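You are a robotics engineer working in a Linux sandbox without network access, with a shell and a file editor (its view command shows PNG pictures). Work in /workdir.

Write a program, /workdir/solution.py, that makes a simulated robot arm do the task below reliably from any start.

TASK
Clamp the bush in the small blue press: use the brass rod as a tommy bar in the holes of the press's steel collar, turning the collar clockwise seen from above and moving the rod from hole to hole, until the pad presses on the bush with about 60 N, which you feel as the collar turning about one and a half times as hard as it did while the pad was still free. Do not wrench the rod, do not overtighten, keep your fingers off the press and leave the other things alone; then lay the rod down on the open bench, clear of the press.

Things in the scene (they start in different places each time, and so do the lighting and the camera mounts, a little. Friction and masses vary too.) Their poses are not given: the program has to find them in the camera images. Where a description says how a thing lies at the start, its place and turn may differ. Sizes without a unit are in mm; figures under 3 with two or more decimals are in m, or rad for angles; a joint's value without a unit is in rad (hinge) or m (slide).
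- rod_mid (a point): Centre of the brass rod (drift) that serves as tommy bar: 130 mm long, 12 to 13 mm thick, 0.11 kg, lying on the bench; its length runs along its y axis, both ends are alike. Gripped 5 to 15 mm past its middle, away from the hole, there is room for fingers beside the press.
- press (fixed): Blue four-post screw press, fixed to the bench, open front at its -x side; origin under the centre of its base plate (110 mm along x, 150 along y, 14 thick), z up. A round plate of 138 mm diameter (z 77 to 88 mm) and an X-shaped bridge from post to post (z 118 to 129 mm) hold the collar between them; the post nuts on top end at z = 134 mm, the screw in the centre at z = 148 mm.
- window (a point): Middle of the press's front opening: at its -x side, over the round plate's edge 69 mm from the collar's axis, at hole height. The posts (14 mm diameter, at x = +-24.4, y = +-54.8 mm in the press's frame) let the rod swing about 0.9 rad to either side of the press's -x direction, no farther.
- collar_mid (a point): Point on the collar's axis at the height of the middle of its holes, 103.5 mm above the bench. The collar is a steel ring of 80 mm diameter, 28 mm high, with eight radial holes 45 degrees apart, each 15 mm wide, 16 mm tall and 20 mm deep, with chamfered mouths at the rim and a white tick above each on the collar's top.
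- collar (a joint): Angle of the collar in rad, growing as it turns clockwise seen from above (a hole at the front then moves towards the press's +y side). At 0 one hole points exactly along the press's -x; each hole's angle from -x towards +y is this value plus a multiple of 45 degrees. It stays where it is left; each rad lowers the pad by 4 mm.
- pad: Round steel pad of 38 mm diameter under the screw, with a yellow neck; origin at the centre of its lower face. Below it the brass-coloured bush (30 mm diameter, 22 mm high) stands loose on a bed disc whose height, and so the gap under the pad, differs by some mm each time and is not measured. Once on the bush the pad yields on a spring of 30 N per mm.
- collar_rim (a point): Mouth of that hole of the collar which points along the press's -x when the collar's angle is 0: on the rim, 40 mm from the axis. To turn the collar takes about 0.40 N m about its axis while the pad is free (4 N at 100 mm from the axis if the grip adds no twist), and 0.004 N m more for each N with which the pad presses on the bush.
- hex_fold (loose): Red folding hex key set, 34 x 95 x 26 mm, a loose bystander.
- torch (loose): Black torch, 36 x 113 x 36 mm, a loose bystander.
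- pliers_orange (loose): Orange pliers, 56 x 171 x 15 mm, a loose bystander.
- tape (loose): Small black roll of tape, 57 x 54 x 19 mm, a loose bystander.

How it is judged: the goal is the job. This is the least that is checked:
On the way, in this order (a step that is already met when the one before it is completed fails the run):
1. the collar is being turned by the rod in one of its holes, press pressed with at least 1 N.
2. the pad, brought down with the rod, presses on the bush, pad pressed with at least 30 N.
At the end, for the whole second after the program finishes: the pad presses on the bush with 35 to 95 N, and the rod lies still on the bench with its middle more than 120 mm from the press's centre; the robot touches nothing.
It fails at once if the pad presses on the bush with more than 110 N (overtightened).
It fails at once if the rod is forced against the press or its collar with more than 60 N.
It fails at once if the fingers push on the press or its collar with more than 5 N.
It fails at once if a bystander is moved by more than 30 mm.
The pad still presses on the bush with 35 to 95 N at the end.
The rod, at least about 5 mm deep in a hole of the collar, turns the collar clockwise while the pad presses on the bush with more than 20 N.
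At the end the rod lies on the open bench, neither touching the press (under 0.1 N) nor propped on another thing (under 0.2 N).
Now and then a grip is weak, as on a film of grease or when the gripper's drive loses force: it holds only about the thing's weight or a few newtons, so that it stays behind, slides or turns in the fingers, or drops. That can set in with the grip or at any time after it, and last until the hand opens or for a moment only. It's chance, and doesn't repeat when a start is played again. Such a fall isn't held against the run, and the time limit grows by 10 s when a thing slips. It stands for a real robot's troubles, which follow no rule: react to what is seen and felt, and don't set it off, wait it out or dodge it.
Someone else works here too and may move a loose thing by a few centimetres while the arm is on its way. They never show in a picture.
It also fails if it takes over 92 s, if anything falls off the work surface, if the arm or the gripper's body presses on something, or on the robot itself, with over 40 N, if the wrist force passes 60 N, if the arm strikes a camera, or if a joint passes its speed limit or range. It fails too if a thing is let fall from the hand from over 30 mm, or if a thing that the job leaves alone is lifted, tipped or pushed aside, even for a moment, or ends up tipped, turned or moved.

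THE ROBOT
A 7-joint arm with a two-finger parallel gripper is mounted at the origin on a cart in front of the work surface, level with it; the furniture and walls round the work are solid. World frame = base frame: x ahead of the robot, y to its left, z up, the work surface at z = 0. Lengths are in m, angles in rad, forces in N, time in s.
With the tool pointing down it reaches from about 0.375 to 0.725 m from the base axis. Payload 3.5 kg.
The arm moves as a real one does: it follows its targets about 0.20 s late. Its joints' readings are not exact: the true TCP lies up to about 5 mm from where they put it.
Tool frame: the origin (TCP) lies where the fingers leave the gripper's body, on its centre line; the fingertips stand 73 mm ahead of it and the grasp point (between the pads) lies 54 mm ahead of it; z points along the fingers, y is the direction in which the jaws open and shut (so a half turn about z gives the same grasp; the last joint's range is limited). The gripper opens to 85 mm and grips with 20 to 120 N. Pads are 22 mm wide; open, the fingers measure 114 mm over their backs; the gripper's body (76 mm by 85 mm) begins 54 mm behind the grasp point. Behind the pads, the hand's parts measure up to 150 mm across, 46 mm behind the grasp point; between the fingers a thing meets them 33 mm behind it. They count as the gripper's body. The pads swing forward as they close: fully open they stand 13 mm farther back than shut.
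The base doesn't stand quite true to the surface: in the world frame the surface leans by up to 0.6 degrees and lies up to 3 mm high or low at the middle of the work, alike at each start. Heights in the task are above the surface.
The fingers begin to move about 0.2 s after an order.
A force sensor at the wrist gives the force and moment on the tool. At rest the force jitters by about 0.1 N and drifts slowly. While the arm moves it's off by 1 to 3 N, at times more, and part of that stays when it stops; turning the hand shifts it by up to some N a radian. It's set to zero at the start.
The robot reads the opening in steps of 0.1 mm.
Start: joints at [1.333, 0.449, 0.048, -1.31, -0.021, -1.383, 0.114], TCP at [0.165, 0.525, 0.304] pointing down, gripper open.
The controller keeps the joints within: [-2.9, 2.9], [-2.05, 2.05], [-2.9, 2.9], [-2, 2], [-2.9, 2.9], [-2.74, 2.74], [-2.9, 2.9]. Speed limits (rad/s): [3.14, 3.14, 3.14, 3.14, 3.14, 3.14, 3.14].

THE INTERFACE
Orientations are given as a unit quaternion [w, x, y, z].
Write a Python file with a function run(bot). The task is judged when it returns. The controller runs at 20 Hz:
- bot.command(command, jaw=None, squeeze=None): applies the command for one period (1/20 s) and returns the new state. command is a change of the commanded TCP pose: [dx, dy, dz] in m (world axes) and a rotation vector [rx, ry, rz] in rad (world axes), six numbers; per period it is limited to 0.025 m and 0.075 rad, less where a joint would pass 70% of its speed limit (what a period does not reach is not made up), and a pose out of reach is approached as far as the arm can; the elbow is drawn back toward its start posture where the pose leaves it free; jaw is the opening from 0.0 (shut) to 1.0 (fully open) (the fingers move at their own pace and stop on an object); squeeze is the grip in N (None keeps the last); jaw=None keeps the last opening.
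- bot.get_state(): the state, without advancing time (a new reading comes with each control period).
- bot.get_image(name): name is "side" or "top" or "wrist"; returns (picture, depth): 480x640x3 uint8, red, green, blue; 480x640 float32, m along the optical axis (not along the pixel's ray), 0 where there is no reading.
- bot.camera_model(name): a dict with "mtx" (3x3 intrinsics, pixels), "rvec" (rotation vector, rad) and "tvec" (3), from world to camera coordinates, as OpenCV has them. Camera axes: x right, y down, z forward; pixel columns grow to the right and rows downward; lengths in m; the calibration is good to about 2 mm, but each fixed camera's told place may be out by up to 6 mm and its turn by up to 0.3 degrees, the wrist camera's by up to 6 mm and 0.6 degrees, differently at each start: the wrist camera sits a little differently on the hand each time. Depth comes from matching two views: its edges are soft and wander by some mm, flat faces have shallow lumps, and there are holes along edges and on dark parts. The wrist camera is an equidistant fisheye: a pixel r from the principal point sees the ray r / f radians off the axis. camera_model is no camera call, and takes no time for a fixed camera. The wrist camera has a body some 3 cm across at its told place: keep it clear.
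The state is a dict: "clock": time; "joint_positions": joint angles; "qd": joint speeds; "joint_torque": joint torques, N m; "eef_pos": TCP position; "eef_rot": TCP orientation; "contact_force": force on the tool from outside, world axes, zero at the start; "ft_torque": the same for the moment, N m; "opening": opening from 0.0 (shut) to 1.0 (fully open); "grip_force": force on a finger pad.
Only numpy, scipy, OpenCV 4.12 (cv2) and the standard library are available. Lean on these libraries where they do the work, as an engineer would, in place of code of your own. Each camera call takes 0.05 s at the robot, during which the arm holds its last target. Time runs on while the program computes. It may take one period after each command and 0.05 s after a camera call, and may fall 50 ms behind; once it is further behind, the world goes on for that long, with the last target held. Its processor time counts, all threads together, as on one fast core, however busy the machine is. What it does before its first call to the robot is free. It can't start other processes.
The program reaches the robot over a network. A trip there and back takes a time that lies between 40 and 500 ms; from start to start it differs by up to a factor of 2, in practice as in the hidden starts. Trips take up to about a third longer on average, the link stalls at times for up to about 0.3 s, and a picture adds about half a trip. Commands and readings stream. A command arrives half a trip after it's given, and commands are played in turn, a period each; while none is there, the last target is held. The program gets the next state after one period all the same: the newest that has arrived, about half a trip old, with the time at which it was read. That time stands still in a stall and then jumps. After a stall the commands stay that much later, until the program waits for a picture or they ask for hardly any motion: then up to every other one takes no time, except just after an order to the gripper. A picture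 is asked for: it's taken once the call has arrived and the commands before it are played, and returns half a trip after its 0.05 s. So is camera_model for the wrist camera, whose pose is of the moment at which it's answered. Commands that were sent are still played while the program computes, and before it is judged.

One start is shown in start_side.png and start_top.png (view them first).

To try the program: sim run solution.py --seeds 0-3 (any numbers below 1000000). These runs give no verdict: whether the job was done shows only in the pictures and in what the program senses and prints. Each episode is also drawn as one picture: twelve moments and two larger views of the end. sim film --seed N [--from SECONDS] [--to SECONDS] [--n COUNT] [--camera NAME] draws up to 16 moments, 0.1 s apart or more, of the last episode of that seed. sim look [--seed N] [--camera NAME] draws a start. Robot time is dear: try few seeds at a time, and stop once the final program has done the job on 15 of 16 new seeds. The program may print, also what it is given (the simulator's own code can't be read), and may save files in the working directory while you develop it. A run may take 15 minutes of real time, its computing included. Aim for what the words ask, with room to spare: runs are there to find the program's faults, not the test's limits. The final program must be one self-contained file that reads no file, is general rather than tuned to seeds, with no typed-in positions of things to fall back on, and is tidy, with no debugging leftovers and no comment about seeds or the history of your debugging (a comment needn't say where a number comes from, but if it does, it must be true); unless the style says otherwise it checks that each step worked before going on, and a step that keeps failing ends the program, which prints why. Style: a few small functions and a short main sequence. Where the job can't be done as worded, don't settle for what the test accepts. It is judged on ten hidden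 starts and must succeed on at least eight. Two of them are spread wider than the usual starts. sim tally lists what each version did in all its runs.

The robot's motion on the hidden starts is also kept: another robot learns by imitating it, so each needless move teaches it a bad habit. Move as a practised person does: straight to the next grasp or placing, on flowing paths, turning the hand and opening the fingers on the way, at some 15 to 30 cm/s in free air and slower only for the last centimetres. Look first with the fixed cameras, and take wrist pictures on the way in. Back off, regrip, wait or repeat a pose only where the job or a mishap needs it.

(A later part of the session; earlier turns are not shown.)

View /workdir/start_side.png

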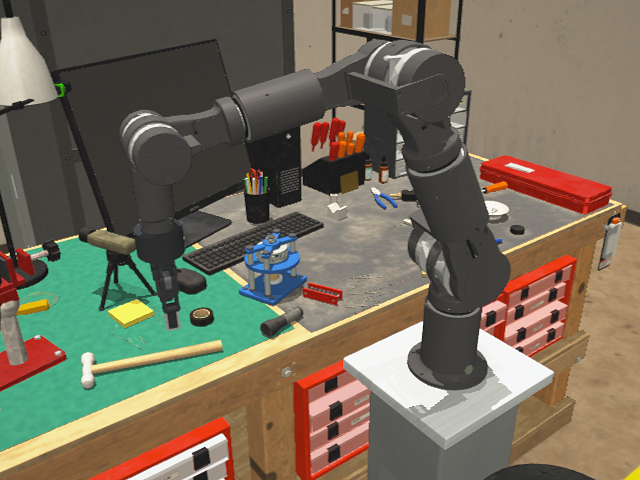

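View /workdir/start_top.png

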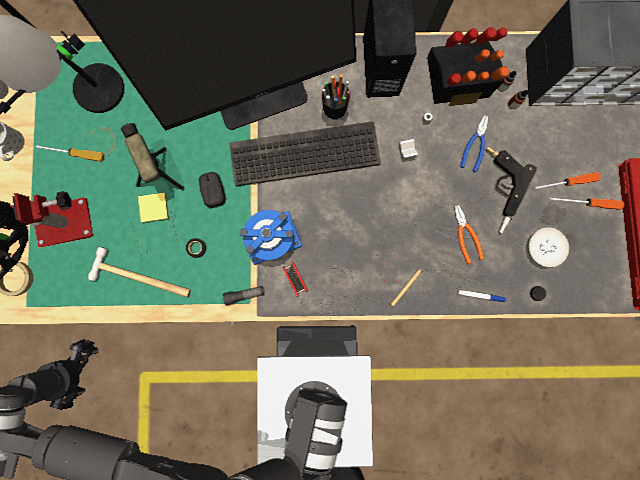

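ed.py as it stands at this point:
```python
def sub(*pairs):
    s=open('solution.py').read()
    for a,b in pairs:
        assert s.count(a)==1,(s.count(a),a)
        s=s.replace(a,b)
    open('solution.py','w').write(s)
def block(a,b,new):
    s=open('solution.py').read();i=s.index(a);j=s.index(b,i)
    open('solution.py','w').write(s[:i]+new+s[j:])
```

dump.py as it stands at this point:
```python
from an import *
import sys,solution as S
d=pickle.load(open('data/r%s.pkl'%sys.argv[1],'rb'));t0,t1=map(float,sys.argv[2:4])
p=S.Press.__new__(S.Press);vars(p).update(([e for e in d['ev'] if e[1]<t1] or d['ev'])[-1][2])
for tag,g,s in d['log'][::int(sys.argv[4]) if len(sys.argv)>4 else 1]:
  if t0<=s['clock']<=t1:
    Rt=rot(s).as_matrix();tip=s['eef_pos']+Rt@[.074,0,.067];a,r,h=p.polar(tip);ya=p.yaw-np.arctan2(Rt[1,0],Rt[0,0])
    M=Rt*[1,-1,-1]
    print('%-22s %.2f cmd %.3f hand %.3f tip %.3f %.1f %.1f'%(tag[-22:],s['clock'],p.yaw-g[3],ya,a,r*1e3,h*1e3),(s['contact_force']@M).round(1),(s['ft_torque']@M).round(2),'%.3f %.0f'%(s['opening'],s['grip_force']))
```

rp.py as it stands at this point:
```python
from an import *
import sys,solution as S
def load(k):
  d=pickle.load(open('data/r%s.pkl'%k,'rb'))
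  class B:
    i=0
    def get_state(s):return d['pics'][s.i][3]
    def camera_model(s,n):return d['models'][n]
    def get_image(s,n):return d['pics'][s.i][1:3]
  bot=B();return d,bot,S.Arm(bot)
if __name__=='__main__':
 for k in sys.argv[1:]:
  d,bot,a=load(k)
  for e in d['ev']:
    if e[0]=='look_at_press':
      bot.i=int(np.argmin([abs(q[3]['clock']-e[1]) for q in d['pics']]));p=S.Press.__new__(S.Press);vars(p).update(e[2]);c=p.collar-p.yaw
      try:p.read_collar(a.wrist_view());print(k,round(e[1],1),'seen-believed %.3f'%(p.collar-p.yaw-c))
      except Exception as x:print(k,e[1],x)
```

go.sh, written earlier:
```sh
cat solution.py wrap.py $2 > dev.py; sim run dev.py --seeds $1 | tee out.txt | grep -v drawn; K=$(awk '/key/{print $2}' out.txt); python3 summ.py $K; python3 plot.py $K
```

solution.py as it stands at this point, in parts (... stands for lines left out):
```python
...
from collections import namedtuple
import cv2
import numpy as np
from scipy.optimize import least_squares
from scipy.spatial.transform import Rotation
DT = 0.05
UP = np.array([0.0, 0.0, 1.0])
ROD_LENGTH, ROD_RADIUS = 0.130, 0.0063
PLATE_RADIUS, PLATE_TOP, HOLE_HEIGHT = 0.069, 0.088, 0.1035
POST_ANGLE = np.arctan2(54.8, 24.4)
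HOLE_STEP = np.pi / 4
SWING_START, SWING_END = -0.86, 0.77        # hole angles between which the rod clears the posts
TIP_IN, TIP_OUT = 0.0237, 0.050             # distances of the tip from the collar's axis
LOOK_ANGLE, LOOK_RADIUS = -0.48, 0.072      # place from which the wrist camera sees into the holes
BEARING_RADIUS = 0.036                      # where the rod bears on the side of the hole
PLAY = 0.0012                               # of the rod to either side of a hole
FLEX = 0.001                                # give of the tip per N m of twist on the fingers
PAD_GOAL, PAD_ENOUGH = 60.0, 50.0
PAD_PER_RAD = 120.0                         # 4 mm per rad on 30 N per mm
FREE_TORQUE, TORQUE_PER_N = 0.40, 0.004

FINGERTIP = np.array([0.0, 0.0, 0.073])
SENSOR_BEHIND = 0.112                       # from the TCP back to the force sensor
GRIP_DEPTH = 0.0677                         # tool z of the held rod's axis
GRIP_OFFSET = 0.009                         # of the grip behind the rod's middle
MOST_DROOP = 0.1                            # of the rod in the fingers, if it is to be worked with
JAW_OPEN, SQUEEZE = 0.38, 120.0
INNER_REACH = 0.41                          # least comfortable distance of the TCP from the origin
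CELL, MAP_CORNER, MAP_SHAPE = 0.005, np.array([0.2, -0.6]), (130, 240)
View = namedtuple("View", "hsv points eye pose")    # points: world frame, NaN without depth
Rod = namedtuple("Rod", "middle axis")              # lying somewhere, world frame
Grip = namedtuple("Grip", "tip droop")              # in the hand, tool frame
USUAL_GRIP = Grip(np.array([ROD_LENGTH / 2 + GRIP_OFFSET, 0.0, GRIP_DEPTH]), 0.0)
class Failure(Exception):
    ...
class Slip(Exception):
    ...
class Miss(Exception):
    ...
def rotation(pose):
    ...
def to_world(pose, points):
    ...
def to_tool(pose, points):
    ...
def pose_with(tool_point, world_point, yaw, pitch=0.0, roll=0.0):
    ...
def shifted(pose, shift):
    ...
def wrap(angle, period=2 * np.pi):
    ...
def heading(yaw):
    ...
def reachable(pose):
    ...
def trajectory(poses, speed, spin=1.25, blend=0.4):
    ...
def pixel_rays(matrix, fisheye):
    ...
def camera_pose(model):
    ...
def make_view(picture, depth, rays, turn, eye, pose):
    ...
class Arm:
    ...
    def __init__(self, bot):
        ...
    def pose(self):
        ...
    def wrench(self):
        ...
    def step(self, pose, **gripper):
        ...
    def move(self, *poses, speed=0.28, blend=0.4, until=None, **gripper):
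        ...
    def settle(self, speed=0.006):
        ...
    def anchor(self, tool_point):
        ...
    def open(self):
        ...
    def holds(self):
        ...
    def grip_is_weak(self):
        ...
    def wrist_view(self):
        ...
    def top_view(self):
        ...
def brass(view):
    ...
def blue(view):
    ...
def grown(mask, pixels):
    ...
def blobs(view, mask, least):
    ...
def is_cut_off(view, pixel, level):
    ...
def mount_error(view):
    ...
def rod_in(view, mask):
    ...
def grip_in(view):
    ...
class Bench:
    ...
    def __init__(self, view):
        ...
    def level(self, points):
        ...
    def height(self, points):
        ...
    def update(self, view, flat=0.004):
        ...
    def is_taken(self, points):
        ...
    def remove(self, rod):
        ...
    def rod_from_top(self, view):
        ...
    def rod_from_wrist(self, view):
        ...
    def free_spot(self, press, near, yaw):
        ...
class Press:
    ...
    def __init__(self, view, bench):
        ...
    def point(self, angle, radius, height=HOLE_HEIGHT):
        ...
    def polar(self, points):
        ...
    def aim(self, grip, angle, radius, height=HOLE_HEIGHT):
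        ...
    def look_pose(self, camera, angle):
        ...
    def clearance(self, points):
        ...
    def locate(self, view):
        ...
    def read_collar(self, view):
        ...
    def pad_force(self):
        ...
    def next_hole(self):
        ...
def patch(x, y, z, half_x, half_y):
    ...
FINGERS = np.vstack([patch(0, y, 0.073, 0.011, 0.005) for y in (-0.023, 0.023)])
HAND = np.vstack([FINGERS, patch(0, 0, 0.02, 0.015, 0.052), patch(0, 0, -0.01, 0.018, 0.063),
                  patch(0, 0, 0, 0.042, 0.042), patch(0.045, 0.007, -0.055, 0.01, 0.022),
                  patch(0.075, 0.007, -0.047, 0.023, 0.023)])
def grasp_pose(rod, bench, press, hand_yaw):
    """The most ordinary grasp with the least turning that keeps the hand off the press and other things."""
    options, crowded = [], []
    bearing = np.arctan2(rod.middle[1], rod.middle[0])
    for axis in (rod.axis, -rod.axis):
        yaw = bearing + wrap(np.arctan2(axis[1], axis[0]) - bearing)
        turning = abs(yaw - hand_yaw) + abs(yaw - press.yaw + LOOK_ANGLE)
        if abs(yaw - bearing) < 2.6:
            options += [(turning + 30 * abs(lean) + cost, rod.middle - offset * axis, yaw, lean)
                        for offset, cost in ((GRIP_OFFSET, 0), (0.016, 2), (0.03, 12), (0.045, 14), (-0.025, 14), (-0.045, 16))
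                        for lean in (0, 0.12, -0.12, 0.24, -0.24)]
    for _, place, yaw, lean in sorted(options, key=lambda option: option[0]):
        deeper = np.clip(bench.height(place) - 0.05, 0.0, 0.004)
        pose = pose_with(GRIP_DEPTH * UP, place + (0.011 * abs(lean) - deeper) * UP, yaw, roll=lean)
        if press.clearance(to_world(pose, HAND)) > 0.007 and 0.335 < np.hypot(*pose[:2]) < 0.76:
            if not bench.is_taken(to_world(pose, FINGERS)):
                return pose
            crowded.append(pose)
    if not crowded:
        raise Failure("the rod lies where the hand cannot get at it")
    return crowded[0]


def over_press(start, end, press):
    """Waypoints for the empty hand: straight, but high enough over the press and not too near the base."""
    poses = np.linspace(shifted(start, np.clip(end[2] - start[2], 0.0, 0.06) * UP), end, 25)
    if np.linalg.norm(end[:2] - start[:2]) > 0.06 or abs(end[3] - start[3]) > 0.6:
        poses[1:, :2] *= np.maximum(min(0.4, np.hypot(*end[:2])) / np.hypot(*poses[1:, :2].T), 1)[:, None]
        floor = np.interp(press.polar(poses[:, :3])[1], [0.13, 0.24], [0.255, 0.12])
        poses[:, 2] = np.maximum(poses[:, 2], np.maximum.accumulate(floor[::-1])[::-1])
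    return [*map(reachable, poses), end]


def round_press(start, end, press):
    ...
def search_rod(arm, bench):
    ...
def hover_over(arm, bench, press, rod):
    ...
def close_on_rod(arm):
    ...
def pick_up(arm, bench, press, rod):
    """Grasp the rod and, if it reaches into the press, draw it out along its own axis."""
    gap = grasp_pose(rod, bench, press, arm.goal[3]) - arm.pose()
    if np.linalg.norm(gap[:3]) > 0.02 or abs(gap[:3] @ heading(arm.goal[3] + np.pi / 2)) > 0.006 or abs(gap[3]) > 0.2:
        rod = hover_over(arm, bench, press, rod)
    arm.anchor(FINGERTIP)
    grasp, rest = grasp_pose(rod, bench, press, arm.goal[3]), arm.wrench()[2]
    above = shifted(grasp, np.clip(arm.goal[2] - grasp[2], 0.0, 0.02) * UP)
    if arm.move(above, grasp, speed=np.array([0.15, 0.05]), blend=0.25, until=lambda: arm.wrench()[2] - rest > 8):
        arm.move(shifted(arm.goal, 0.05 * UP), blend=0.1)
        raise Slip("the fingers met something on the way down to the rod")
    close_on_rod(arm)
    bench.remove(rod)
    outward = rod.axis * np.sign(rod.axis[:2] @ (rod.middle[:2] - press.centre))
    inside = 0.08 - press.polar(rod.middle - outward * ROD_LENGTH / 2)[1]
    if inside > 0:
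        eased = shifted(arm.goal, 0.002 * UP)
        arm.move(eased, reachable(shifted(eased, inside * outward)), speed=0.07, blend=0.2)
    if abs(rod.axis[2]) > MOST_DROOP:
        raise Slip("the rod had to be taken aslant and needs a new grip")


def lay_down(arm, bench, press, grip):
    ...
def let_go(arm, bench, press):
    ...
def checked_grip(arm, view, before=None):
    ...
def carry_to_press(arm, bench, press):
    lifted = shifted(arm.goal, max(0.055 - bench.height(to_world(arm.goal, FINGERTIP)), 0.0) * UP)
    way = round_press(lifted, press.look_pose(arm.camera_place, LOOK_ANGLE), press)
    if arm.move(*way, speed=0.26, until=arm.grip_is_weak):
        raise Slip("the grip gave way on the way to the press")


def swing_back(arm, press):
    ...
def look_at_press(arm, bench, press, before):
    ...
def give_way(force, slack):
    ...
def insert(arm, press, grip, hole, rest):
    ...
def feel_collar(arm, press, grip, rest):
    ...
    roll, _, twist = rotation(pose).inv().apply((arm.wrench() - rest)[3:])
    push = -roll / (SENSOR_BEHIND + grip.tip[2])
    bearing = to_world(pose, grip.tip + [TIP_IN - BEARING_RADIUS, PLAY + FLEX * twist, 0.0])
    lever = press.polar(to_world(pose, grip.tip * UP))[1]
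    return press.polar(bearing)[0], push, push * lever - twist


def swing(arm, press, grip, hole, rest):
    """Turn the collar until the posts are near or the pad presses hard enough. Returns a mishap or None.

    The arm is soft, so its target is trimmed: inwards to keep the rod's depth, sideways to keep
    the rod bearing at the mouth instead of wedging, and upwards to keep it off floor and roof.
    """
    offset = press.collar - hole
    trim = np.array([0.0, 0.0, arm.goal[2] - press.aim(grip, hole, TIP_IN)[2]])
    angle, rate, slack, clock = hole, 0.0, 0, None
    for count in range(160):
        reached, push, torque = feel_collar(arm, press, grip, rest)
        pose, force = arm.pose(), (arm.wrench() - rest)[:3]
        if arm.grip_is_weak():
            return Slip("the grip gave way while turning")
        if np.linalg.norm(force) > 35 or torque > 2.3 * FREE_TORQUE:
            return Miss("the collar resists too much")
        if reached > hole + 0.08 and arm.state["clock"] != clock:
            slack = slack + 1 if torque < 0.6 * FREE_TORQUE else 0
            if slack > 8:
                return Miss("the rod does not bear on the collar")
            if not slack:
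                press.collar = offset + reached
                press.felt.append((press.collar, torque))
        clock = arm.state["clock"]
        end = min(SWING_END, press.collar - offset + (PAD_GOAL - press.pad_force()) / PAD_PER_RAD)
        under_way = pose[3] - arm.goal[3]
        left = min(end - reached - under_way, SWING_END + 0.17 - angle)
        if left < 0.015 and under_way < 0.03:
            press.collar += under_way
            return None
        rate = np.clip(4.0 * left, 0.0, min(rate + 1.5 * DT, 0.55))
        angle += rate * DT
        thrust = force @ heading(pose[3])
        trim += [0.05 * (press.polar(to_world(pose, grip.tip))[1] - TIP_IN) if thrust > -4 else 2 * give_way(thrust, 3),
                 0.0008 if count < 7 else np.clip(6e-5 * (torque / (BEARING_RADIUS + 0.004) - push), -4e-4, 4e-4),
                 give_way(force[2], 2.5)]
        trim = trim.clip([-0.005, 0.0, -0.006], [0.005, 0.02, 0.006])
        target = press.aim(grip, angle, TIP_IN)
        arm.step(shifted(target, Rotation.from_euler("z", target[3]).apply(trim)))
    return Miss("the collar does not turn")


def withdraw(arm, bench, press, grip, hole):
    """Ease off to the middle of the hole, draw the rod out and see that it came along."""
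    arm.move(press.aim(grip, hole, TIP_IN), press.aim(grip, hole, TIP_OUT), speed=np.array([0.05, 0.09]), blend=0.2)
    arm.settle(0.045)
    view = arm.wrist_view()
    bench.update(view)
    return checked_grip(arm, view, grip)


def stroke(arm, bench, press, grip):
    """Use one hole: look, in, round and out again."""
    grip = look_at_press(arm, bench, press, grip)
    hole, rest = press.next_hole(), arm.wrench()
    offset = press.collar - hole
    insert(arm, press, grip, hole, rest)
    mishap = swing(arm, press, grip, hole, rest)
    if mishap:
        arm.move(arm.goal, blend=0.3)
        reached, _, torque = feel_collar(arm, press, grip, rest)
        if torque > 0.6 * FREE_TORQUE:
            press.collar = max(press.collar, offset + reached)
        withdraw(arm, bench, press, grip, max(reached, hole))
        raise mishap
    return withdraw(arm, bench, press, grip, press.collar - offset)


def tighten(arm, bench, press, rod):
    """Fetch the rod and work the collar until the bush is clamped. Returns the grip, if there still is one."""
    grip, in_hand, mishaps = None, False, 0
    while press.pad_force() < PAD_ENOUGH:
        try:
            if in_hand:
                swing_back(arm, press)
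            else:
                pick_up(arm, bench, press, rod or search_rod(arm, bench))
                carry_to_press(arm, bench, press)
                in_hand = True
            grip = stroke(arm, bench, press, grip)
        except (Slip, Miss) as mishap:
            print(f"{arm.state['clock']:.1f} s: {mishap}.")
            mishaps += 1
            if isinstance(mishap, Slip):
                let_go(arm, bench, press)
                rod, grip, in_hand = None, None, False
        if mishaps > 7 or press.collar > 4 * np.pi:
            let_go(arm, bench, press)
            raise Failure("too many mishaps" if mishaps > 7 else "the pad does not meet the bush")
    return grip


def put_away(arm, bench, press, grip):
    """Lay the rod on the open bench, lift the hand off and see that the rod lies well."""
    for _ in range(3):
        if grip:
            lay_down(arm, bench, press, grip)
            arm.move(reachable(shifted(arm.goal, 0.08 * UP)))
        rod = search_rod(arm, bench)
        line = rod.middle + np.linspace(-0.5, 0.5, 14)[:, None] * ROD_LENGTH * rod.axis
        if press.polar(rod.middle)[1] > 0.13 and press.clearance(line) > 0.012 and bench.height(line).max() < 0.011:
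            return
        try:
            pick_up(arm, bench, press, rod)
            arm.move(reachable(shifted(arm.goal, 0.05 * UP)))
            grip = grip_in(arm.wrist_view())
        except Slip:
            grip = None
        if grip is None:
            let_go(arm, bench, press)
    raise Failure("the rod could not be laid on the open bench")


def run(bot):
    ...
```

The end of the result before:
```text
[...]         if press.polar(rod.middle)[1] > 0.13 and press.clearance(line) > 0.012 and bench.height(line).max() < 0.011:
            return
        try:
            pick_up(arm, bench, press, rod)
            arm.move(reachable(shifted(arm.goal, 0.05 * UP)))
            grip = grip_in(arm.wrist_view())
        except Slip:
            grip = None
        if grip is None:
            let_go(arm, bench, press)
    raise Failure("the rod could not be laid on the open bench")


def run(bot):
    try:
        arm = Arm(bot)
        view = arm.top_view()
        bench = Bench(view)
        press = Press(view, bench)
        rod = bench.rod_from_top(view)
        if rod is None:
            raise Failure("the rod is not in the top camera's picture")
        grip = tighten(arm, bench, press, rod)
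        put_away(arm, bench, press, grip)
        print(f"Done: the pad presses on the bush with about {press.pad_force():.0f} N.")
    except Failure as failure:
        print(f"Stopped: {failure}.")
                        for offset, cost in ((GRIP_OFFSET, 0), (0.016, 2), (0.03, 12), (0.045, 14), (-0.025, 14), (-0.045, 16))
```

```bash
cd /workdir; python3 - <<'E'
from ed import *
sub(('''            options += [(turning + 30 * abs(lean) + cost, rod.middle - offset * axis, yaw, lean)
                        for offset, cost in ((GRIP_OFFSET, 0), (0.016, 2), (0.03, 12), (0.045, 14), (-0.025, 14), (-0.045, 16))
                        for lean in (0, 0.12, -0.12, 0.24, -0.24)]
''','''            options += [(turning + 30 * abs(lean) + cost, rod.middle - offset * axis, yaw, lean)
                        for offset, cost in offset_costs.items() for lean in (0, 0.12, -0.12, 0.24, -0.24)]
'''),
("    options, crowded = [], []\n","    offset_costs = {GRIP_OFFSET: 0, 0.015: 2, 0.03: 12, 0.045: 14, -0.025: 14, -0.045: 16}\n    options, crowded = [], []\n"),
('''    if abs(rod.axis[2]) > MOST_DROOP:
        raise Slip("the rod had to be taken aslant and needs a new grip")
''','''    if abs(rod.axis[2]) > MOST_DROOP or not 0.0 < to_tool(grasp, rod.middle)[0] < 0.02:
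        arm.move(lifted(arm.goal, bench, 0.025))
        raise Slip("the rod had to be taken awkwardly and needs a new grip")
'''),
('''def over_press(''','''def lifted(pose, bench, height):
    """The pose, raised until the fingertips are at least `height` above the bench."""
    return shifted(pose, max(height - bench.height(to_world(pose, FINGERTIP)), 0.0) * UP)


def over_press('''),
('''    lifted = shifted(arm.goal, max(0.055 - bench.height(to_world(arm.goal, FINGERTIP)), 0.0) * UP)
    way = round_press(lifted, press''','''    way = round_press(lifted(arm.goal, bench, 0.055), press'''),
("            arm.move(reachable(shifted(arm.goal, 0.05 * UP)))\n","            arm.move(lifted(arm.goal, bench, 0.04))\n"),
("            arm.move(reachable(shifted(arm.goal, 0.08 * UP)))\n","            arm.move(lifted(arm.goal, bench, 0.08))\n"))
block("def swing(arm","def withdraw(",'''def trim_step(depth_error, push, torque, force):
    """One period's correction for the arm's softness, inwards, sideways and upwards, as `force` is given.

    It keeps the rod deep in the hole but off its bottom, floor and roof, bearing at the mouth instead of wedging.
    """
    inwards = 0.05 * depth_error if force[0] > -4 else 2 * give_way(force[0], 3)
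    sideways = np.clip(6e-5 * (torque / (BEARING_RADIUS + 0.004) - push), -4e-4, 4e-4)
    return np.array([inwards, sideways, give_way(force[2], 2.5)])


def swing(arm, press, grip, hole, rest):
    """Turn the collar until the posts are near or the pad presses hard enough."""
    offset = press.collar - hole
    trim = np.array([0.0, 0.0, arm.goal[2] - press.aim(grip, hole, TIP_IN)[2]])
    angle, rate, slack, clock = hole, 0.0, 0, None
    for count in range(160):
        reached, push, torque = feel_collar(arm, press, grip, rest)
        pose, bearing = arm.pose(), torque > 0.6 * FREE_TORQUE
        force = Rotation.from_euler("z", -pose[3]).apply((arm.wrench() - rest)[:3])
        if arm.grip_is_weak():
            raise Slip("the grip gave way while turning")
        if np.linalg.norm(force) > 35 or torque > 2.3 * FREE_TORQUE:
            raise Miss("the collar resists too much")
        if reached > hole + 0.08 and arm.state["clock"] != clock:
            clock, slack = arm.state["clock"], 0 if bearing else slack + 1
            if bearing:
                press.collar = offset + reached
                press.felt.append((press.collar, torque))
        if slack > 8:
            raise Miss("the rod does not bear on the collar")

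        end = min(SWING_END, press.collar - offset + (PAD_GOAL - press.pad_force()) / PAD_PER_RAD)
        under_way = pose[3] - arm.goal[3]
        left = min(end - reached - under_way, SWING_END + 0.17 - angle)
        if left < 0.015 and under_way < 0.03 and bearing:
            press.collar = offset + reached + under_way
            return
        rate = np.clip(4.0 * left, 0.0, min(rate + 1.5 * DT, 0.55))
        angle += rate * DT
        trim += trim_step(press.polar(to_world(pose, grip.tip))[1] - TIP_IN, push, torque, force)
        trim = trim.clip([-0.005, -PRELOAD, -0.006], [0.005, 0.014, 0.006])
        target, preload = press.aim(grip, angle, TIP_IN), PRELOAD * min((count + 1) / 7, 1.0)
        arm.step(shifted(target, Rotation.from_euler("z", target[3]).apply(trim + [0.0, preload, 0.0])))
    raise Miss("the collar does not turn")


''')
block("def stroke(","def tighten(",'''def stroke(arm, bench, press, grip):
    """Use one hole: in, round and out again."""
    hole, rest = press.next_hole(), arm.wrench()
    offset = press.collar - hole
    insert(arm, press, grip, hole, rest)
    try:
        swing(arm, press, grip, hole, rest)
    except (Slip, Miss):
        arm.move(arm.goal, blend=0.3)
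        reached = press.collar - offset if arm.grip_is_weak() else feel_collar(arm, press, grip, rest)[0]
        withdraw(arm, bench, press, grip, max(reached, hole))
        raise
    return withdraw(arm, bench, press, grip, press.collar - offset)


''')
sub(('''            grip = stroke(arm, bench, press, grip)
''','''            grip = look_at_press(arm, bench, press, grip)
            if press.pad_force() < PAD_ENOUGH:
                grip = stroke(arm, bench, press, grip)
'''),
("PAD_GOAL, PAD_ENOUGH =","PRELOAD = 0.0056                            # sideways give of the arm before the free collar turns\nPAD_GOAL, PAD_ENOUGH ="))
E
cat > weak.py <<'E'
_st={}
def FAULT(s,tag,k):
    f=sys._getframe(3)
    if not _st and f.f_code.co_name=='swing' and f.f_locals['press'].pad_force()>24:
        _st['x']=1;print('inject',s.b.get_state()['clock']);return dict(squeeze=20.)
    return k
E
bash go.sh 46-47 weak.py
```

View /workdir/a.png

```text
seed 46: ran (26.92 s, 0.07 s of it while the program computed)
  peaks (forces smoothed over 0.04 s; joint_speed as a share of its limit): {'wrist_N': 14.68, 'joint_speed': 0.49}
  printed:
    5.0 hover_over (array([ 0.558, -0.435,  0.008]), array([-0.7 ,  0.72, -0.02])) | c [ 577.7 -139.3] b -8.2 yaw -0.112 col 0.000 pad 0
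    8.8 look_at_press tip [73.  -0.2 66.6] droop -0.015 | c [ 578.1 -137.4] b 0.9 yaw -0.126 col -0.001 pad 0
    13.8 swing None | c [ 578.1 -137.4] b 0.9 yaw -0.126 col 1.547 pad 0
    14.9 stroke tip [73.3  0.1 66.8] droop -0.012 | c [ 578.1 -137.4] b 0.9 yaw -0.126 col 1.547 pad 0
    16.7 look_at_press tip [73.3 -0.1 66.7] droop -0.014 | c [ 578.2 -137.2] b 0.4 yaw -0.122 col 1.536 pad 0
    inject 20.9083
    23.2 s: the hand has lost its hold on the rod.
    Done: the pad presses on the bush with about 53 N.
    key 943825
seed 47: ran (29.62 s, 0.07 s of it while the program computed)
  peaks (forces smoothed over 0.04 s; joint_speed as a share of its limit): {'wrist_N': 19.86, 'joint_speed': 0.5}
  printed:
    4.1 hover_over (array([ 0.353, -0.236,  0.005]), array([-0.16,  0.99, -0.01])) | c [560.  -34.4] b 2.8 yaw -0.251 col 0.000 pad 0
    8.2 look_at_press tip [74.   0.4 69.6] droop 0.017 | c [559.2 -38.8] b -0.6 yaw -0.319 col 0.168 pad 0
    9.5 s: the rod did not enter the hole.
    10.7 look_at_press tip [74.   0.3 69.5] droop 0.016 | c [559.3 -38.6] b -0.7 yaw -0.318 col 0.168 pad 0
    15.3 swing None | c [559.3 -38.6] b -0.7 yaw -0.318 col 1.554 pad 0
    16.5 stroke tip [74.1  0.4 69.6] droop 0.017 | c [559.3 -38.6] b -0.7 yaw -0.318 col 1.554 pad 0
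    18.4 look_at_press tip [74.4  0.1 69.5] droop 0.015 | c [559.4 -38.5] b -0.5 yaw -0.316 col 1.566 pad 0
    inject 22.7667
    23.4 swing None | c [559.4 -38.5] b -0.5 yaw -0.316 col 2.996 pad 58
    24.6 stroke tip [74.   0.4 69.5] droop 0.015 | c [559.4 -38.5] b -0.5 yaw -0.316 col 2.996 pad 58
    Done: the pad presses on the bush with about 58 N.
    key 237280
2 run
943825 {'other': 13, 'pick_up': 2, 'close_on': 8, 'carry': 7, 'insert': 3, 'swing': 14, 'withdraw': 13, 'swing_back': 3, 'let_go': 1, 'lay_down': 4} q4 -1.992
237280 {'other': 4, 'pick_up': 2, 'close_on': 24, 'carry': 18, 'insert': 20, 'swing_back': 18, 'swing': 17, 'withdraw': 17, 'lay_down': 3} q4 -1.914
```

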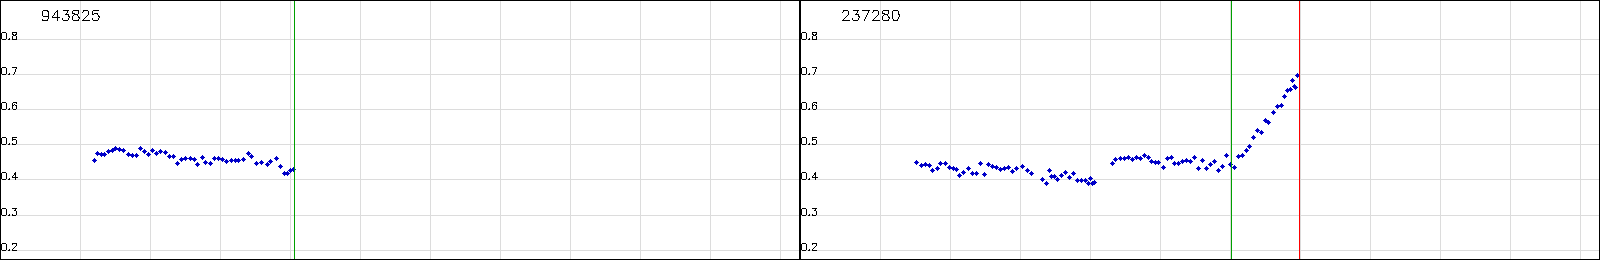

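```bash
cd /workdir; python3 dump.py 237280 8.1 9.7;echo; python3 dump.py 237280 11.0 12.1 2;echo;python3 dump.py 943825 20.8 23.2 2;echo; python3 dump.py 237280 22.7 24.4 3; python3 -c "
from rp import *
o=[]
for k in('237280','297368'):
  d,b,a=load(k);o.append(np.hstack([cv2.resize(d['pics'][i][1][0:170,220:420,::-1],None,fx=3.5,fy=3.5,interpolation=2) for i in (3,4)]))
cv2.imwrite('b.png',np.vstack(o))
import glob
for k in '237280 297368 943825 827561 118257 941919 314589 193784 168562 798348 153679'.split():
  d,b,a=load(k)
  for e in d['ev']:
    if e[0]!='look_at_press':continue
    b.i=int(np.argmin([abs(q[3]['clock']-e[1]) for q in d['pics']]));g=S.grip_in(a.wrist_view());p=S.Press.__new__(S.Press);vars(p).update(e[2]);h=p.next_hole();o=[];F=[]
    for t,_,s in d['log']:
      if t.endswith('insert') and e[1]<s['clock']<e[1]+2.3:
        an,r,z=p.polar(s['eef_pos']+rot(s).apply(g.tip));o.append((r,(an-h)*r,z-.1035));F.append((s['contact_force']@rot(s).as_matrix())*[1,-1,-1]+[0,0,1])
    o=np.array(o)*1e3;F=np.array(F);print(k,'%.2f'%h,[o[abs(o[:,0]-r).argmin(),1:].round(1).tolist() for r in(47,44,41.5,38,30)],F[np.linalg.norm(F,axis=1).argmax()].round(1))
"
```

View /workdir/b.png

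```text
f/stroke/insert        8.28 cmd -0.551 hand -0.549 tip -0.507 68.2 108.1 [ 0.2  0.3 -1. ] [0.01 0.01 0.01] 0.109 118
f/stroke/insert        8.32 cmd -0.558 hand -0.549 tip -0.510 68.3 108.1 [ 0.2  0.5 -1.1] [0.01 0.01 0.01] 0.109 118
f/stroke/insert        8.38 cmd -0.573 hand -0.549 tip -0.511 68.4 108.1 [-0.   0.5 -1.2] [0.01 0.03 0.01] 0.109 118
f/stroke/insert        8.43 cmd -0.592 hand -0.550 tip -0.511 68.1 108.0 [ 0.2  0.6 -1.1] [0.01 0.02 0.02] 0.109 118
f/stroke/insert        8.47 cmd -0.607 hand -0.555 tip -0.507 67.7 107.6 [ 0.4  0.6 -1.3] [0.01 0.01 0.01] 0.109 118
f/stroke/insert        8.53 cmd -0.615 hand -0.562 tip -0.503 67.3 106.7 [ 0.6 -0.1 -1.7] [0.02 0.   0.02] 0.109 118
f/stroke/insert        8.57 cmd -0.617 hand -0.572 tip -0.508 66.1 106.5 [-0.4  1.2 -1.4] [0.04 0.06 0.02] 0.109 118
f/stroke/insert        8.62 cmd -0.618 hand -0.583 tip -0.528 62.5 107.0 [ 0.2  0.6 -0.9] [0.01 0.   0.01] 0.109 118
f/stroke/insert        8.68 cmd -0.618 hand -0.593 tip -0.551 59.2 107.1 [-0.4 -0.  -1.1] [ 0.01 -0.    0.01] 0.109 118
f/stroke/insert        8.72 cmd -0.618 hand -0.600 tip -0.579 56.4 107.0 [ 0.4  0.7 -1. ] [-0. -0.  0.] 0.109 118
f/stroke/insert        8.78 cmd -0.618 hand -0.603 tip -0.613 54.3 106.8 [ 0.6  0.8 -1.5] [-0.01  0.02 -0.  ] 0.109 118
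f/stroke/insert        8.82 cmd -0.618 hand -0.607 tip -0.626 51.9 106.6 [ 0.8  0.5 -1.1] [0.01 0.02 0.01] 0.109 118
f/stroke/insert        8.88 cmd -0.618 hand -0.611 tip -0.623 49.7 106.4 [ 0.5  1.1 -1.5] [0.02 0.01 0.01] 0.109 118
f/stroke/insert        8.93 cmd -0.618 hand -0.614 tip -0.621 47.7 106.2 [ 0.4  0.7 -2.6] [0.03 0.02 0.  ] 0.109 118
f/stroke/insert        8.97 cmd -0.618 hand -0.615 tip -0.619 46.0 106.1 [-0.1  0.8 -2.3] [0.02 0.02 0.02] 0.109 118
f/stroke/insert        9.03 cmd -0.618 hand -0.617 tip -0.616 44.5 105.9 [-0.1  0.5 -1.8] [0.02 0.01 0.02] 0.109 118
f/stroke/insert        9.07 cmd -0.618 hand -0.617 tip -0.613 43.2 105.7 [ 0.3  0.5 -0.7] [-0.01  0.01  0.01] 0.109 118
f/stroke/insert        9.12 cmd -0.618 hand -0.618 tip -0.611 42.1 105.4 [-0.   0.2 -1.2] [0.01 0.03 0.01] 0.109 118
f/stroke/insert        9.17 cmd -0.618 hand -0.618 tip -0.609 41.2 105.1 [ 0.1  0.7 -1.2] [0.01 0.02 0.  ] 0.109 118
f/stroke/insert        9.22 cmd -0.618 hand -0.618 tip -0.606 40.2 104.6 [-0.3 -0.4 -1.4] [-0.05  0.13  0.  ] 0.109 118
f/stroke/insert        9.28 cmd -0.618 hand -0.621 tip -0.599 40.0 104.2 [-4.2  1.  -0.4] [0.12 0.87 0.06] 0.109 118
f/stroke/insert        9.32 cmd -0.618 hand -0.620 tip -0.602 39.9 103.9 [-7.7  1.4  0. ] [0.16 1.51 0.06] 0.109 118
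f/stroke/insert        9.38 cmd -0.618 hand -0.622 tip -0.612 39.8 103.8 [-9.2  2.4 -0.4] [0.33 1.79 0.13] 0.109 118
f/stroke/insert        9.43 cmd -0.618 hand -0.622 tip -0.629 39.7 103.6 [-12.1   1.2  -0.6] [0.08 2.44 0.06] 0.109 118
stroke/insert/move     9.47 cmd -0.618 hand -0.622 tip -0.635 39.7 103.2 [-15.9   1.1   1.2] [0.16 3.07 0.1 ] 0.109 118
stroke/insert/move     9.53 cmd -0.618 hand -0.622 tip -0.638 39.6 102.8 [-19.8   1.5   2.6] [0.25 3.69 0.15] 0.109 118
ighten/swing_back/move 9.57 cmd -0.615 hand -0.622 tip -0.645 39.6 103.0 [-17.8   0.5  -0.6] [0.14 3.53 0.13] 0.109 118
ighten/swing_back/move 9.62 cmd -0.602 hand -0.622 tip -0.643 39.9 104.0 [-6.2  0.7 -3.1] [-0.02  1.38  0.03] 0.109 118
ighten/swing_back/move 9.68 cmd -0.576 hand -0.617 tip -0.622 40.5 105.4 [ 0.4  1.7 -1.8] [ 0.07 -0.02  0.02] 0.109 118

f/stroke/insert        11.01 cmd -0.614 hand -0.515 tip -0.495 66.9 104.7 [ 0.2  1.  -0.7] [0.04 0.02 0.02] 0.109 118
f/stroke/insert        11.11 cmd -0.618 hand -0.556 tip -0.534 60.8 105.8 [ 0.3  0.7 -1.2] [ 0.02  0.04 -0.  ] 0.109 118
f/stroke/insert        11.21 cmd -0.618 hand -0.586 tip -0.595 55.6 106.4 [ 0.7  1.6 -1.6] [0.02 0.01 0.02] 0.109 118
f/stroke/insert        11.31 cmd -0.618 hand -0.602 tip -0.623 51.3 106.5 [-0.2 -0.  -1.3] [ 0.    0.04 -0.01] 0.109 118
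f/stroke/insert        11.41 cmd -0.618 hand -0.612 tip -0.619 47.3 106.3 [ 0.7  0.8 -1.3] [0.02 0.02 0.02] 0.109 118
f/stroke/insert        11.51 cmd -0.618 hand -0.616 tip -0.611 44.1 106.1 [ 0.6  0.4 -1.5] [0.01 0.01 0.01] 0.109 118
f/stroke/insert        11.61 cmd -0.618 hand -0.618 tip -0.606 41.6 106.0 [-0.1  0.3 -1.5] [0.02 0.03 0.01] 0.109 118
f/stroke/insert        11.70 cmd -0.618 hand -0.619 tip -0.602 39.5 105.9 [ 0.5 -0.1 -1.6] [0.01 0.03 0.02] 0.109 118
f/stroke/insert        11.81 cmd -0.618 hand -0.619 tip -0.599 37.3 105.8 [ 0.5  0.  -1.2] [0.01 0.02 0.  ] 0.109 118
f/stroke/insert        11.91 cmd -0.618 hand -0.619 tip -0.597 34.9 105.8 [ 0.   0.4 -1.3] [0.02 0.04 0.01] 0.109 118
f/stroke/insert        12.00 cmd -0.618 hand -0.619 tip -0.597 32.4 105.8 [ 0.1  1.1 -1. ] [0.02 0.02 0.  ] 0.109 118

stroke/f/swing         20.85 cmd 0.439 hand 0.254 tip 0.087 22.5 102.9 [ -7.1 -10.8  -1. ] [-1.91  1.18 -0.43] 0.111 119
stroke/f/swing         20.95 cmd 0.486 hand 0.309 tip 0.141 22.3 102.7 [ -6.8 -10.2  -0.3] [-2.02  1.21 -0.46] 0.111 119
stroke/f/swing         21.05 cmd 0.516 hand 0.364 tip 0.199 22.1 102.6 [ -7.  -11.6   0.7] [-2.11  1.24 -0.47] 0.111 119
stroke/f/swing         21.15 cmd 0.532 hand 0.419 tip 0.258 21.9 102.5 [ -6.  -12.2   0.1] [-2.23  1.27 -0.5 ] 0.111 119
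stroke/f/swing         21.26 cmd 0.539 hand 0.470 tip 0.318 21.8 102.5 [ -6.7 -12.7   0.2] [-2.42  1.21 -0.57] 0.111 119
stroke/f/swing         21.35 cmd 0.542 hand 0.502 tip 0.375 20.9 103.0 [ -2.1 -12.6  -0.9] [-2.31  0.53 -0.51] 0.135 49
f/stroke/move          21.45 cmd 0.542 hand 0.527 tip 0.405 20.8 103.1 [ -2.4 -12.1  -1.1] [-2.25  0.46 -0.47] 0.138 40
f/stroke/move          21.55 cmd 0.542 hand 0.544 tip 0.406 20.8 103.2 [ -1.5 -12.5  -1.8] [-2.27  0.3  -0.45] 0.138 40
f/stroke/move          21.66 cmd 0.542 hand 0.552 tip 0.439 20.8 103.3 [  0.2 -13.1  -1.2] [-2.36 -0.   -0.5 ] 0.138 41
stroke/withdraw/move   21.75 cmd 0.532 hand 0.554 tip 0.472 20.8 103.2 [  1.5 -12.6  -0.6] [-2.4  -0.27 -0.52] 0.140 40
stroke/withdraw/move   21.85 cmd 0.502 hand 0.556 tip 0.493 20.8 102.9 [  0.1 -13.4  -0. ] [-2.45 -0.02 -0.54] 0.140 40
stroke/withdraw/move   21.96 cmd 0.471 hand 0.555 tip 0.517 20.7 102.5 [ -1.7 -13.4   0.3] [-2.5   0.35 -0.58] 0.141 40
stroke/withdraw/move   22.05 cmd 0.439 hand 0.546 tip 0.519 20.7 102.5 [  0.8 -11.   -0.4] [-2.02 -0.05 -0.53] 0.141 40
stroke/withdraw/move   22.15 cmd 0.407 hand 0.525 tip 0.499 20.5 102.6 [ 1.1 -7.4 -0.4] [-1.54 -0.1  -0.46] 0.141 37
stroke/withdraw/move   22.26 cmd 0.375 hand 0.494 tip 0.456 20.5 102.7 [ 1.8 -5.6 -0.9] [-0.92 -0.15 -0.27] 0.141 32
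stroke/withdraw/move   22.35 cmd 0.353 hand 0.463 tip 0.483 21.4 102.3 [ 1.8 -3.6 -0.8] [-0.86 -0.12 -0.3 ] 0.141 32
stroke/withdraw/move   22.45 cmd 0.350 hand 0.433 tip 0.467 22.7 101.8 [ 1.  -1.6 -0.6] [-0.25 -0.08 -0.07] 0.141 32
stroke/withdraw/move   22.55 cmd 0.350 hand 0.400 tip 0.444 22.1 102.0 [ 1.   1.4 -2. ] [ 0.04 -0.1  -0.01] 0.141 32
stroke/withdraw/move   22.65 cmd 0.350 hand 0.374 tip 0.386 24.9 102.1 [ 1.   1.6 -0.9] [ 0.32 -0.09  0.1 ] 0.141 32
stroke/withdraw/settle 22.76 cmd 0.350 hand 0.358 tip 0.388 31.7 102.4 [ 0.6  1.6 -0.4] [ 0.15 -0.05  0.05] 0.141 32
stroke/withdraw/settle 22.86 cmd 0.350 hand 0.351 tip 0.384 39.2 102.5 [ 0.3 -0.6 -1.5] [-0.02  0.   -0.01] 0.141 32
stroke/withdraw/settle 22.95 cmd 0.350 hand 0.349 tip 0.380 44.4 102.6 [-0.2 -0.1 -0.1] [ 0.01  0.02 -0.  ] 0.141 32

stroke/f/swing         22.82 cmd 0.635 hand 0.502 tip 0.435 22.8 105.3 [ -4.3 -13.1   1. ] [-2.44  0.49 -0.72] 0.109 119
stroke/f/swing         22.97 cmd 0.697 hand 0.586 tip 0.522 22.8 105.1 [ -3.3 -13.9   1.2] [-2.66  0.34 -0.8 ] 0.109 119
stroke/f/swing         23.12 cmd 0.727 hand 0.661 tip 0.599 22.9 104.9 [ -2.4 -14.9   2.5] [-2.87  0.26 -0.86] 0.109 119
stroke/f/swing         23.27 cmd 0.743 hand 0.711 tip 0.642 22.9 104.9 [ -3.7 -15.6   1. ] [-2.85  0.43 -0.84] 0.109 120
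stroke/withdraw/move   23.42 cmd 0.748 hand 0.741 tip 0.672 23.0 105.1 [ -0.7 -16.    0.2] [-2.97 -0.06 -0.89] 0.109 119
stroke/withdraw/move   23.57 cmd 0.713 hand 0.755 tip 0.686 23.0 105.1 [ -0.2 -16.3   1.1] [-3.01 -0.09 -0.9 ] 0.109 119
stroke/withdraw/move   23.72 cmd 0.669 hand 0.743 tip 0.693 23.0 104.6 [ -0.4 -13.    1. ] [-2.45 -0.06 -0.78] 0.109 119
stroke/withdraw/move   23.87 cmd 0.640 hand 0.705 tip 0.686 22.9 104.8 [ 1.3 -7.2  0.4] [-1.32 -0.32 -0.45] 0.109 119
stroke/withdraw/move   24.02 cmd 0.639 hand 0.667 tip 0.675 25.7 104.9 [ 1.4 -1.2 -0.5] [-0.3  -0.16 -0.12] 0.109 119
stroke/withdraw/move   24.17 cmd 0.639 hand 0.647 tip 0.661 34.0 105.2 [-0.4  1.5 -1.1] [ 0.03  0.03 -0.01] 0.109 119
stroke/withdraw/settle 24.32 cmd 0.639 hand 0.638 tip 0.659 44.7 105.6 [-0.8  0.8 -1.8] [0.04 0.05 0.01] 0.109 119
237280 -0.62 [[-0.5, 0.2], [-0.3, -0.1], [-0.0, -1.0], [-0.8, -2.5], [-0.8, -2.5]] [-12.1   1.2   0.4]
237280 -0.62 [[-0.4, 0.3], [-0.1, 0.1], [0.1, -0.0], [0.3, -0.1], [0.3, -0.2]] [ 0.7  1.6 -0.6]
237280 -0.79 [[1.0, -0.1], [0.5, -0.1], [-0.3, -0.2], [-0.1, -0.2], [0.4, -0.2]] [-0.4  2.4  0.2]
297368 -0.62 [[-0.4, 0.1], [0.1, -0.4], [0.6, -1.1], [0.3, -1.8], [0.3, -1.8]] [-11.3   2.    0.4]
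297368 -0.61 [[-1.4, 0.3], [-0.9, 0.1], [-0.6, 0.1], [-0.3, -0.0], [-0.1, -0.1]] [-1.8 -1.2 -0.1]
297368 -0.82 [[1.1, -0.3], [0.6, -0.2], [0.5, -0.1], [0.3, -0.1], [0.7, -0.1]] [-1.9  0.9 -1.5]
943825 -0.79 [[-1.9, -0.4], [-1.2, -0.4], [-0.9, -0.4], [0.1, -0.4], [-0.1, -0.3]] [-1.3  0.1 -1.3]
943825 -0.82 [[0.6, -0.4], [0.2, -0.4], [0.4, -0.5], [0.8, -0.3], [0.1, -0.2]] [-1.6  1.4 -1.1]
827561 -0.68 [[-1.3, 0.2], [-0.8, 0.1], [-0.4, -0.0], [-0.1, -0.1], [0.1, -0.1]] [-0.7  1.  -0.3]
827561 -0.84 [[1.2, 0.4], [1.0, 0.2], [0.6, 0.0], [-0.3, -0.2], [0.0, -0.2]] [-0.8 -1.2 -1. ]
118257 -0.24 [[-0.2, -0.6], [-0.2, -0.7], [-0.2, -0.6], [-0.2, -0.5], [-0.3, -0.2]] [-0.8 -1.9  1.2]
118257 -0.82 [[0.7, -0.4], [0.4, -0.4], [0.5, -0.4], [0.8, -0.3], [0.1, -0.3]] [-1.8  0.4 -1.1]
941919 -0.47 [[1.3, 0.2], [1.1, 0.1], [0.6, -0.1], [0.0, -0.3], [-1.1, -0.1]] [ 0.9 -1.3 -0.2]
941919 -0.78 [[0.7, -0.4], [0.2, -0.4], [-0.2, -0.3], [-0.1, -0.2], [0.2, -0.1]] [-1.  -2.9  0.5]
314589 -0.32 [[0.2, 1.0], [-0.6, 0.9], [-1.1, 0.7], [-1.1, 0.2], [-0.1, -0.2]] [-1.2  0.3 -1.6]
314589 -0.07 [[0.4, 0.4], [0.4, 0.1], [0.3, 0.0], [0.3, -0.1], [0.3, -0.2]] [-0.9 -1.   1.3]
314589 -0.85 [[1.1, -0.5], [0.8, -0.4], [0.4, -0.3], [0.1, -0.2], [-0.1, -0.1]] [ 0.9 -1.   1.2]
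193784 -0.31 [[-0.5, 0.2], [-1.1, 0.2], [-1.5, 0.2], [-0.8, -0.1], [0.9, -0.2]] [-1.8 -2.6 -0.1]
193784 -0.74 [[0.8, -0.3], [0.0, -0.3], [-0.2, -0.2], [-0.0, -0.2], [0.6, -0.1]] [ 0.6 -0.7  1.8]
168562 -0.72 [[0.0, 0.4], [0.2, 0.3], [0.3, 0.2], [0.3, 0.0], [0.2, -0.1]] [ 1.9 -1.1 -0.6]
168562 -0.82 [[0.2, 0.3], [-0.1, 0.1], [-0.7, -0.1], [-0.5, -0.2], [0.2, -0.2]] [ 0.7  3.5 -1.6]
798348 -0.46 [[0.1, 0.4], [0.0, 0.3], [-0.1, 0.3], [-0.1, 0.2], [-0.1, -0.0]] [-1.3  0.5  1.2]
798348 -0.08 [[0.7, -0.4], [0.6, -0.5], [0.7, -0.4], [0.1, -0.2], [-0.5, -0.2]] [-1.7 -0.8  0.6]
798348 -0.04 [[1.1, 0.3], [0.7, 0.2], [-0.1, 0.1], [-0.5, -0.0], [0.1, -0.1]] [-1.1  0.4  0.7]
153679 -0.56 [[-1.1, -0.0], [-0.9, -0.0], [-0.3, -0.1], [-0.1, -0.1], [0.1, -0.1]] [-0.6 -1.9  0.3]
153679 -0.55 [[-1.0, 0.1], [-0.7, -0.0], [-0.3, -0.1], [0.4, -0.1], [0.8, -0.2]] [ 1.  -1.7  0.3]
153679 -0.83 [[0.8, -0.4], [0.4, -0.4], [0.6, -0.4], [0.8, -0.3], [0.2, -0.2]] [ 0.1  0.6 -1.9]
```

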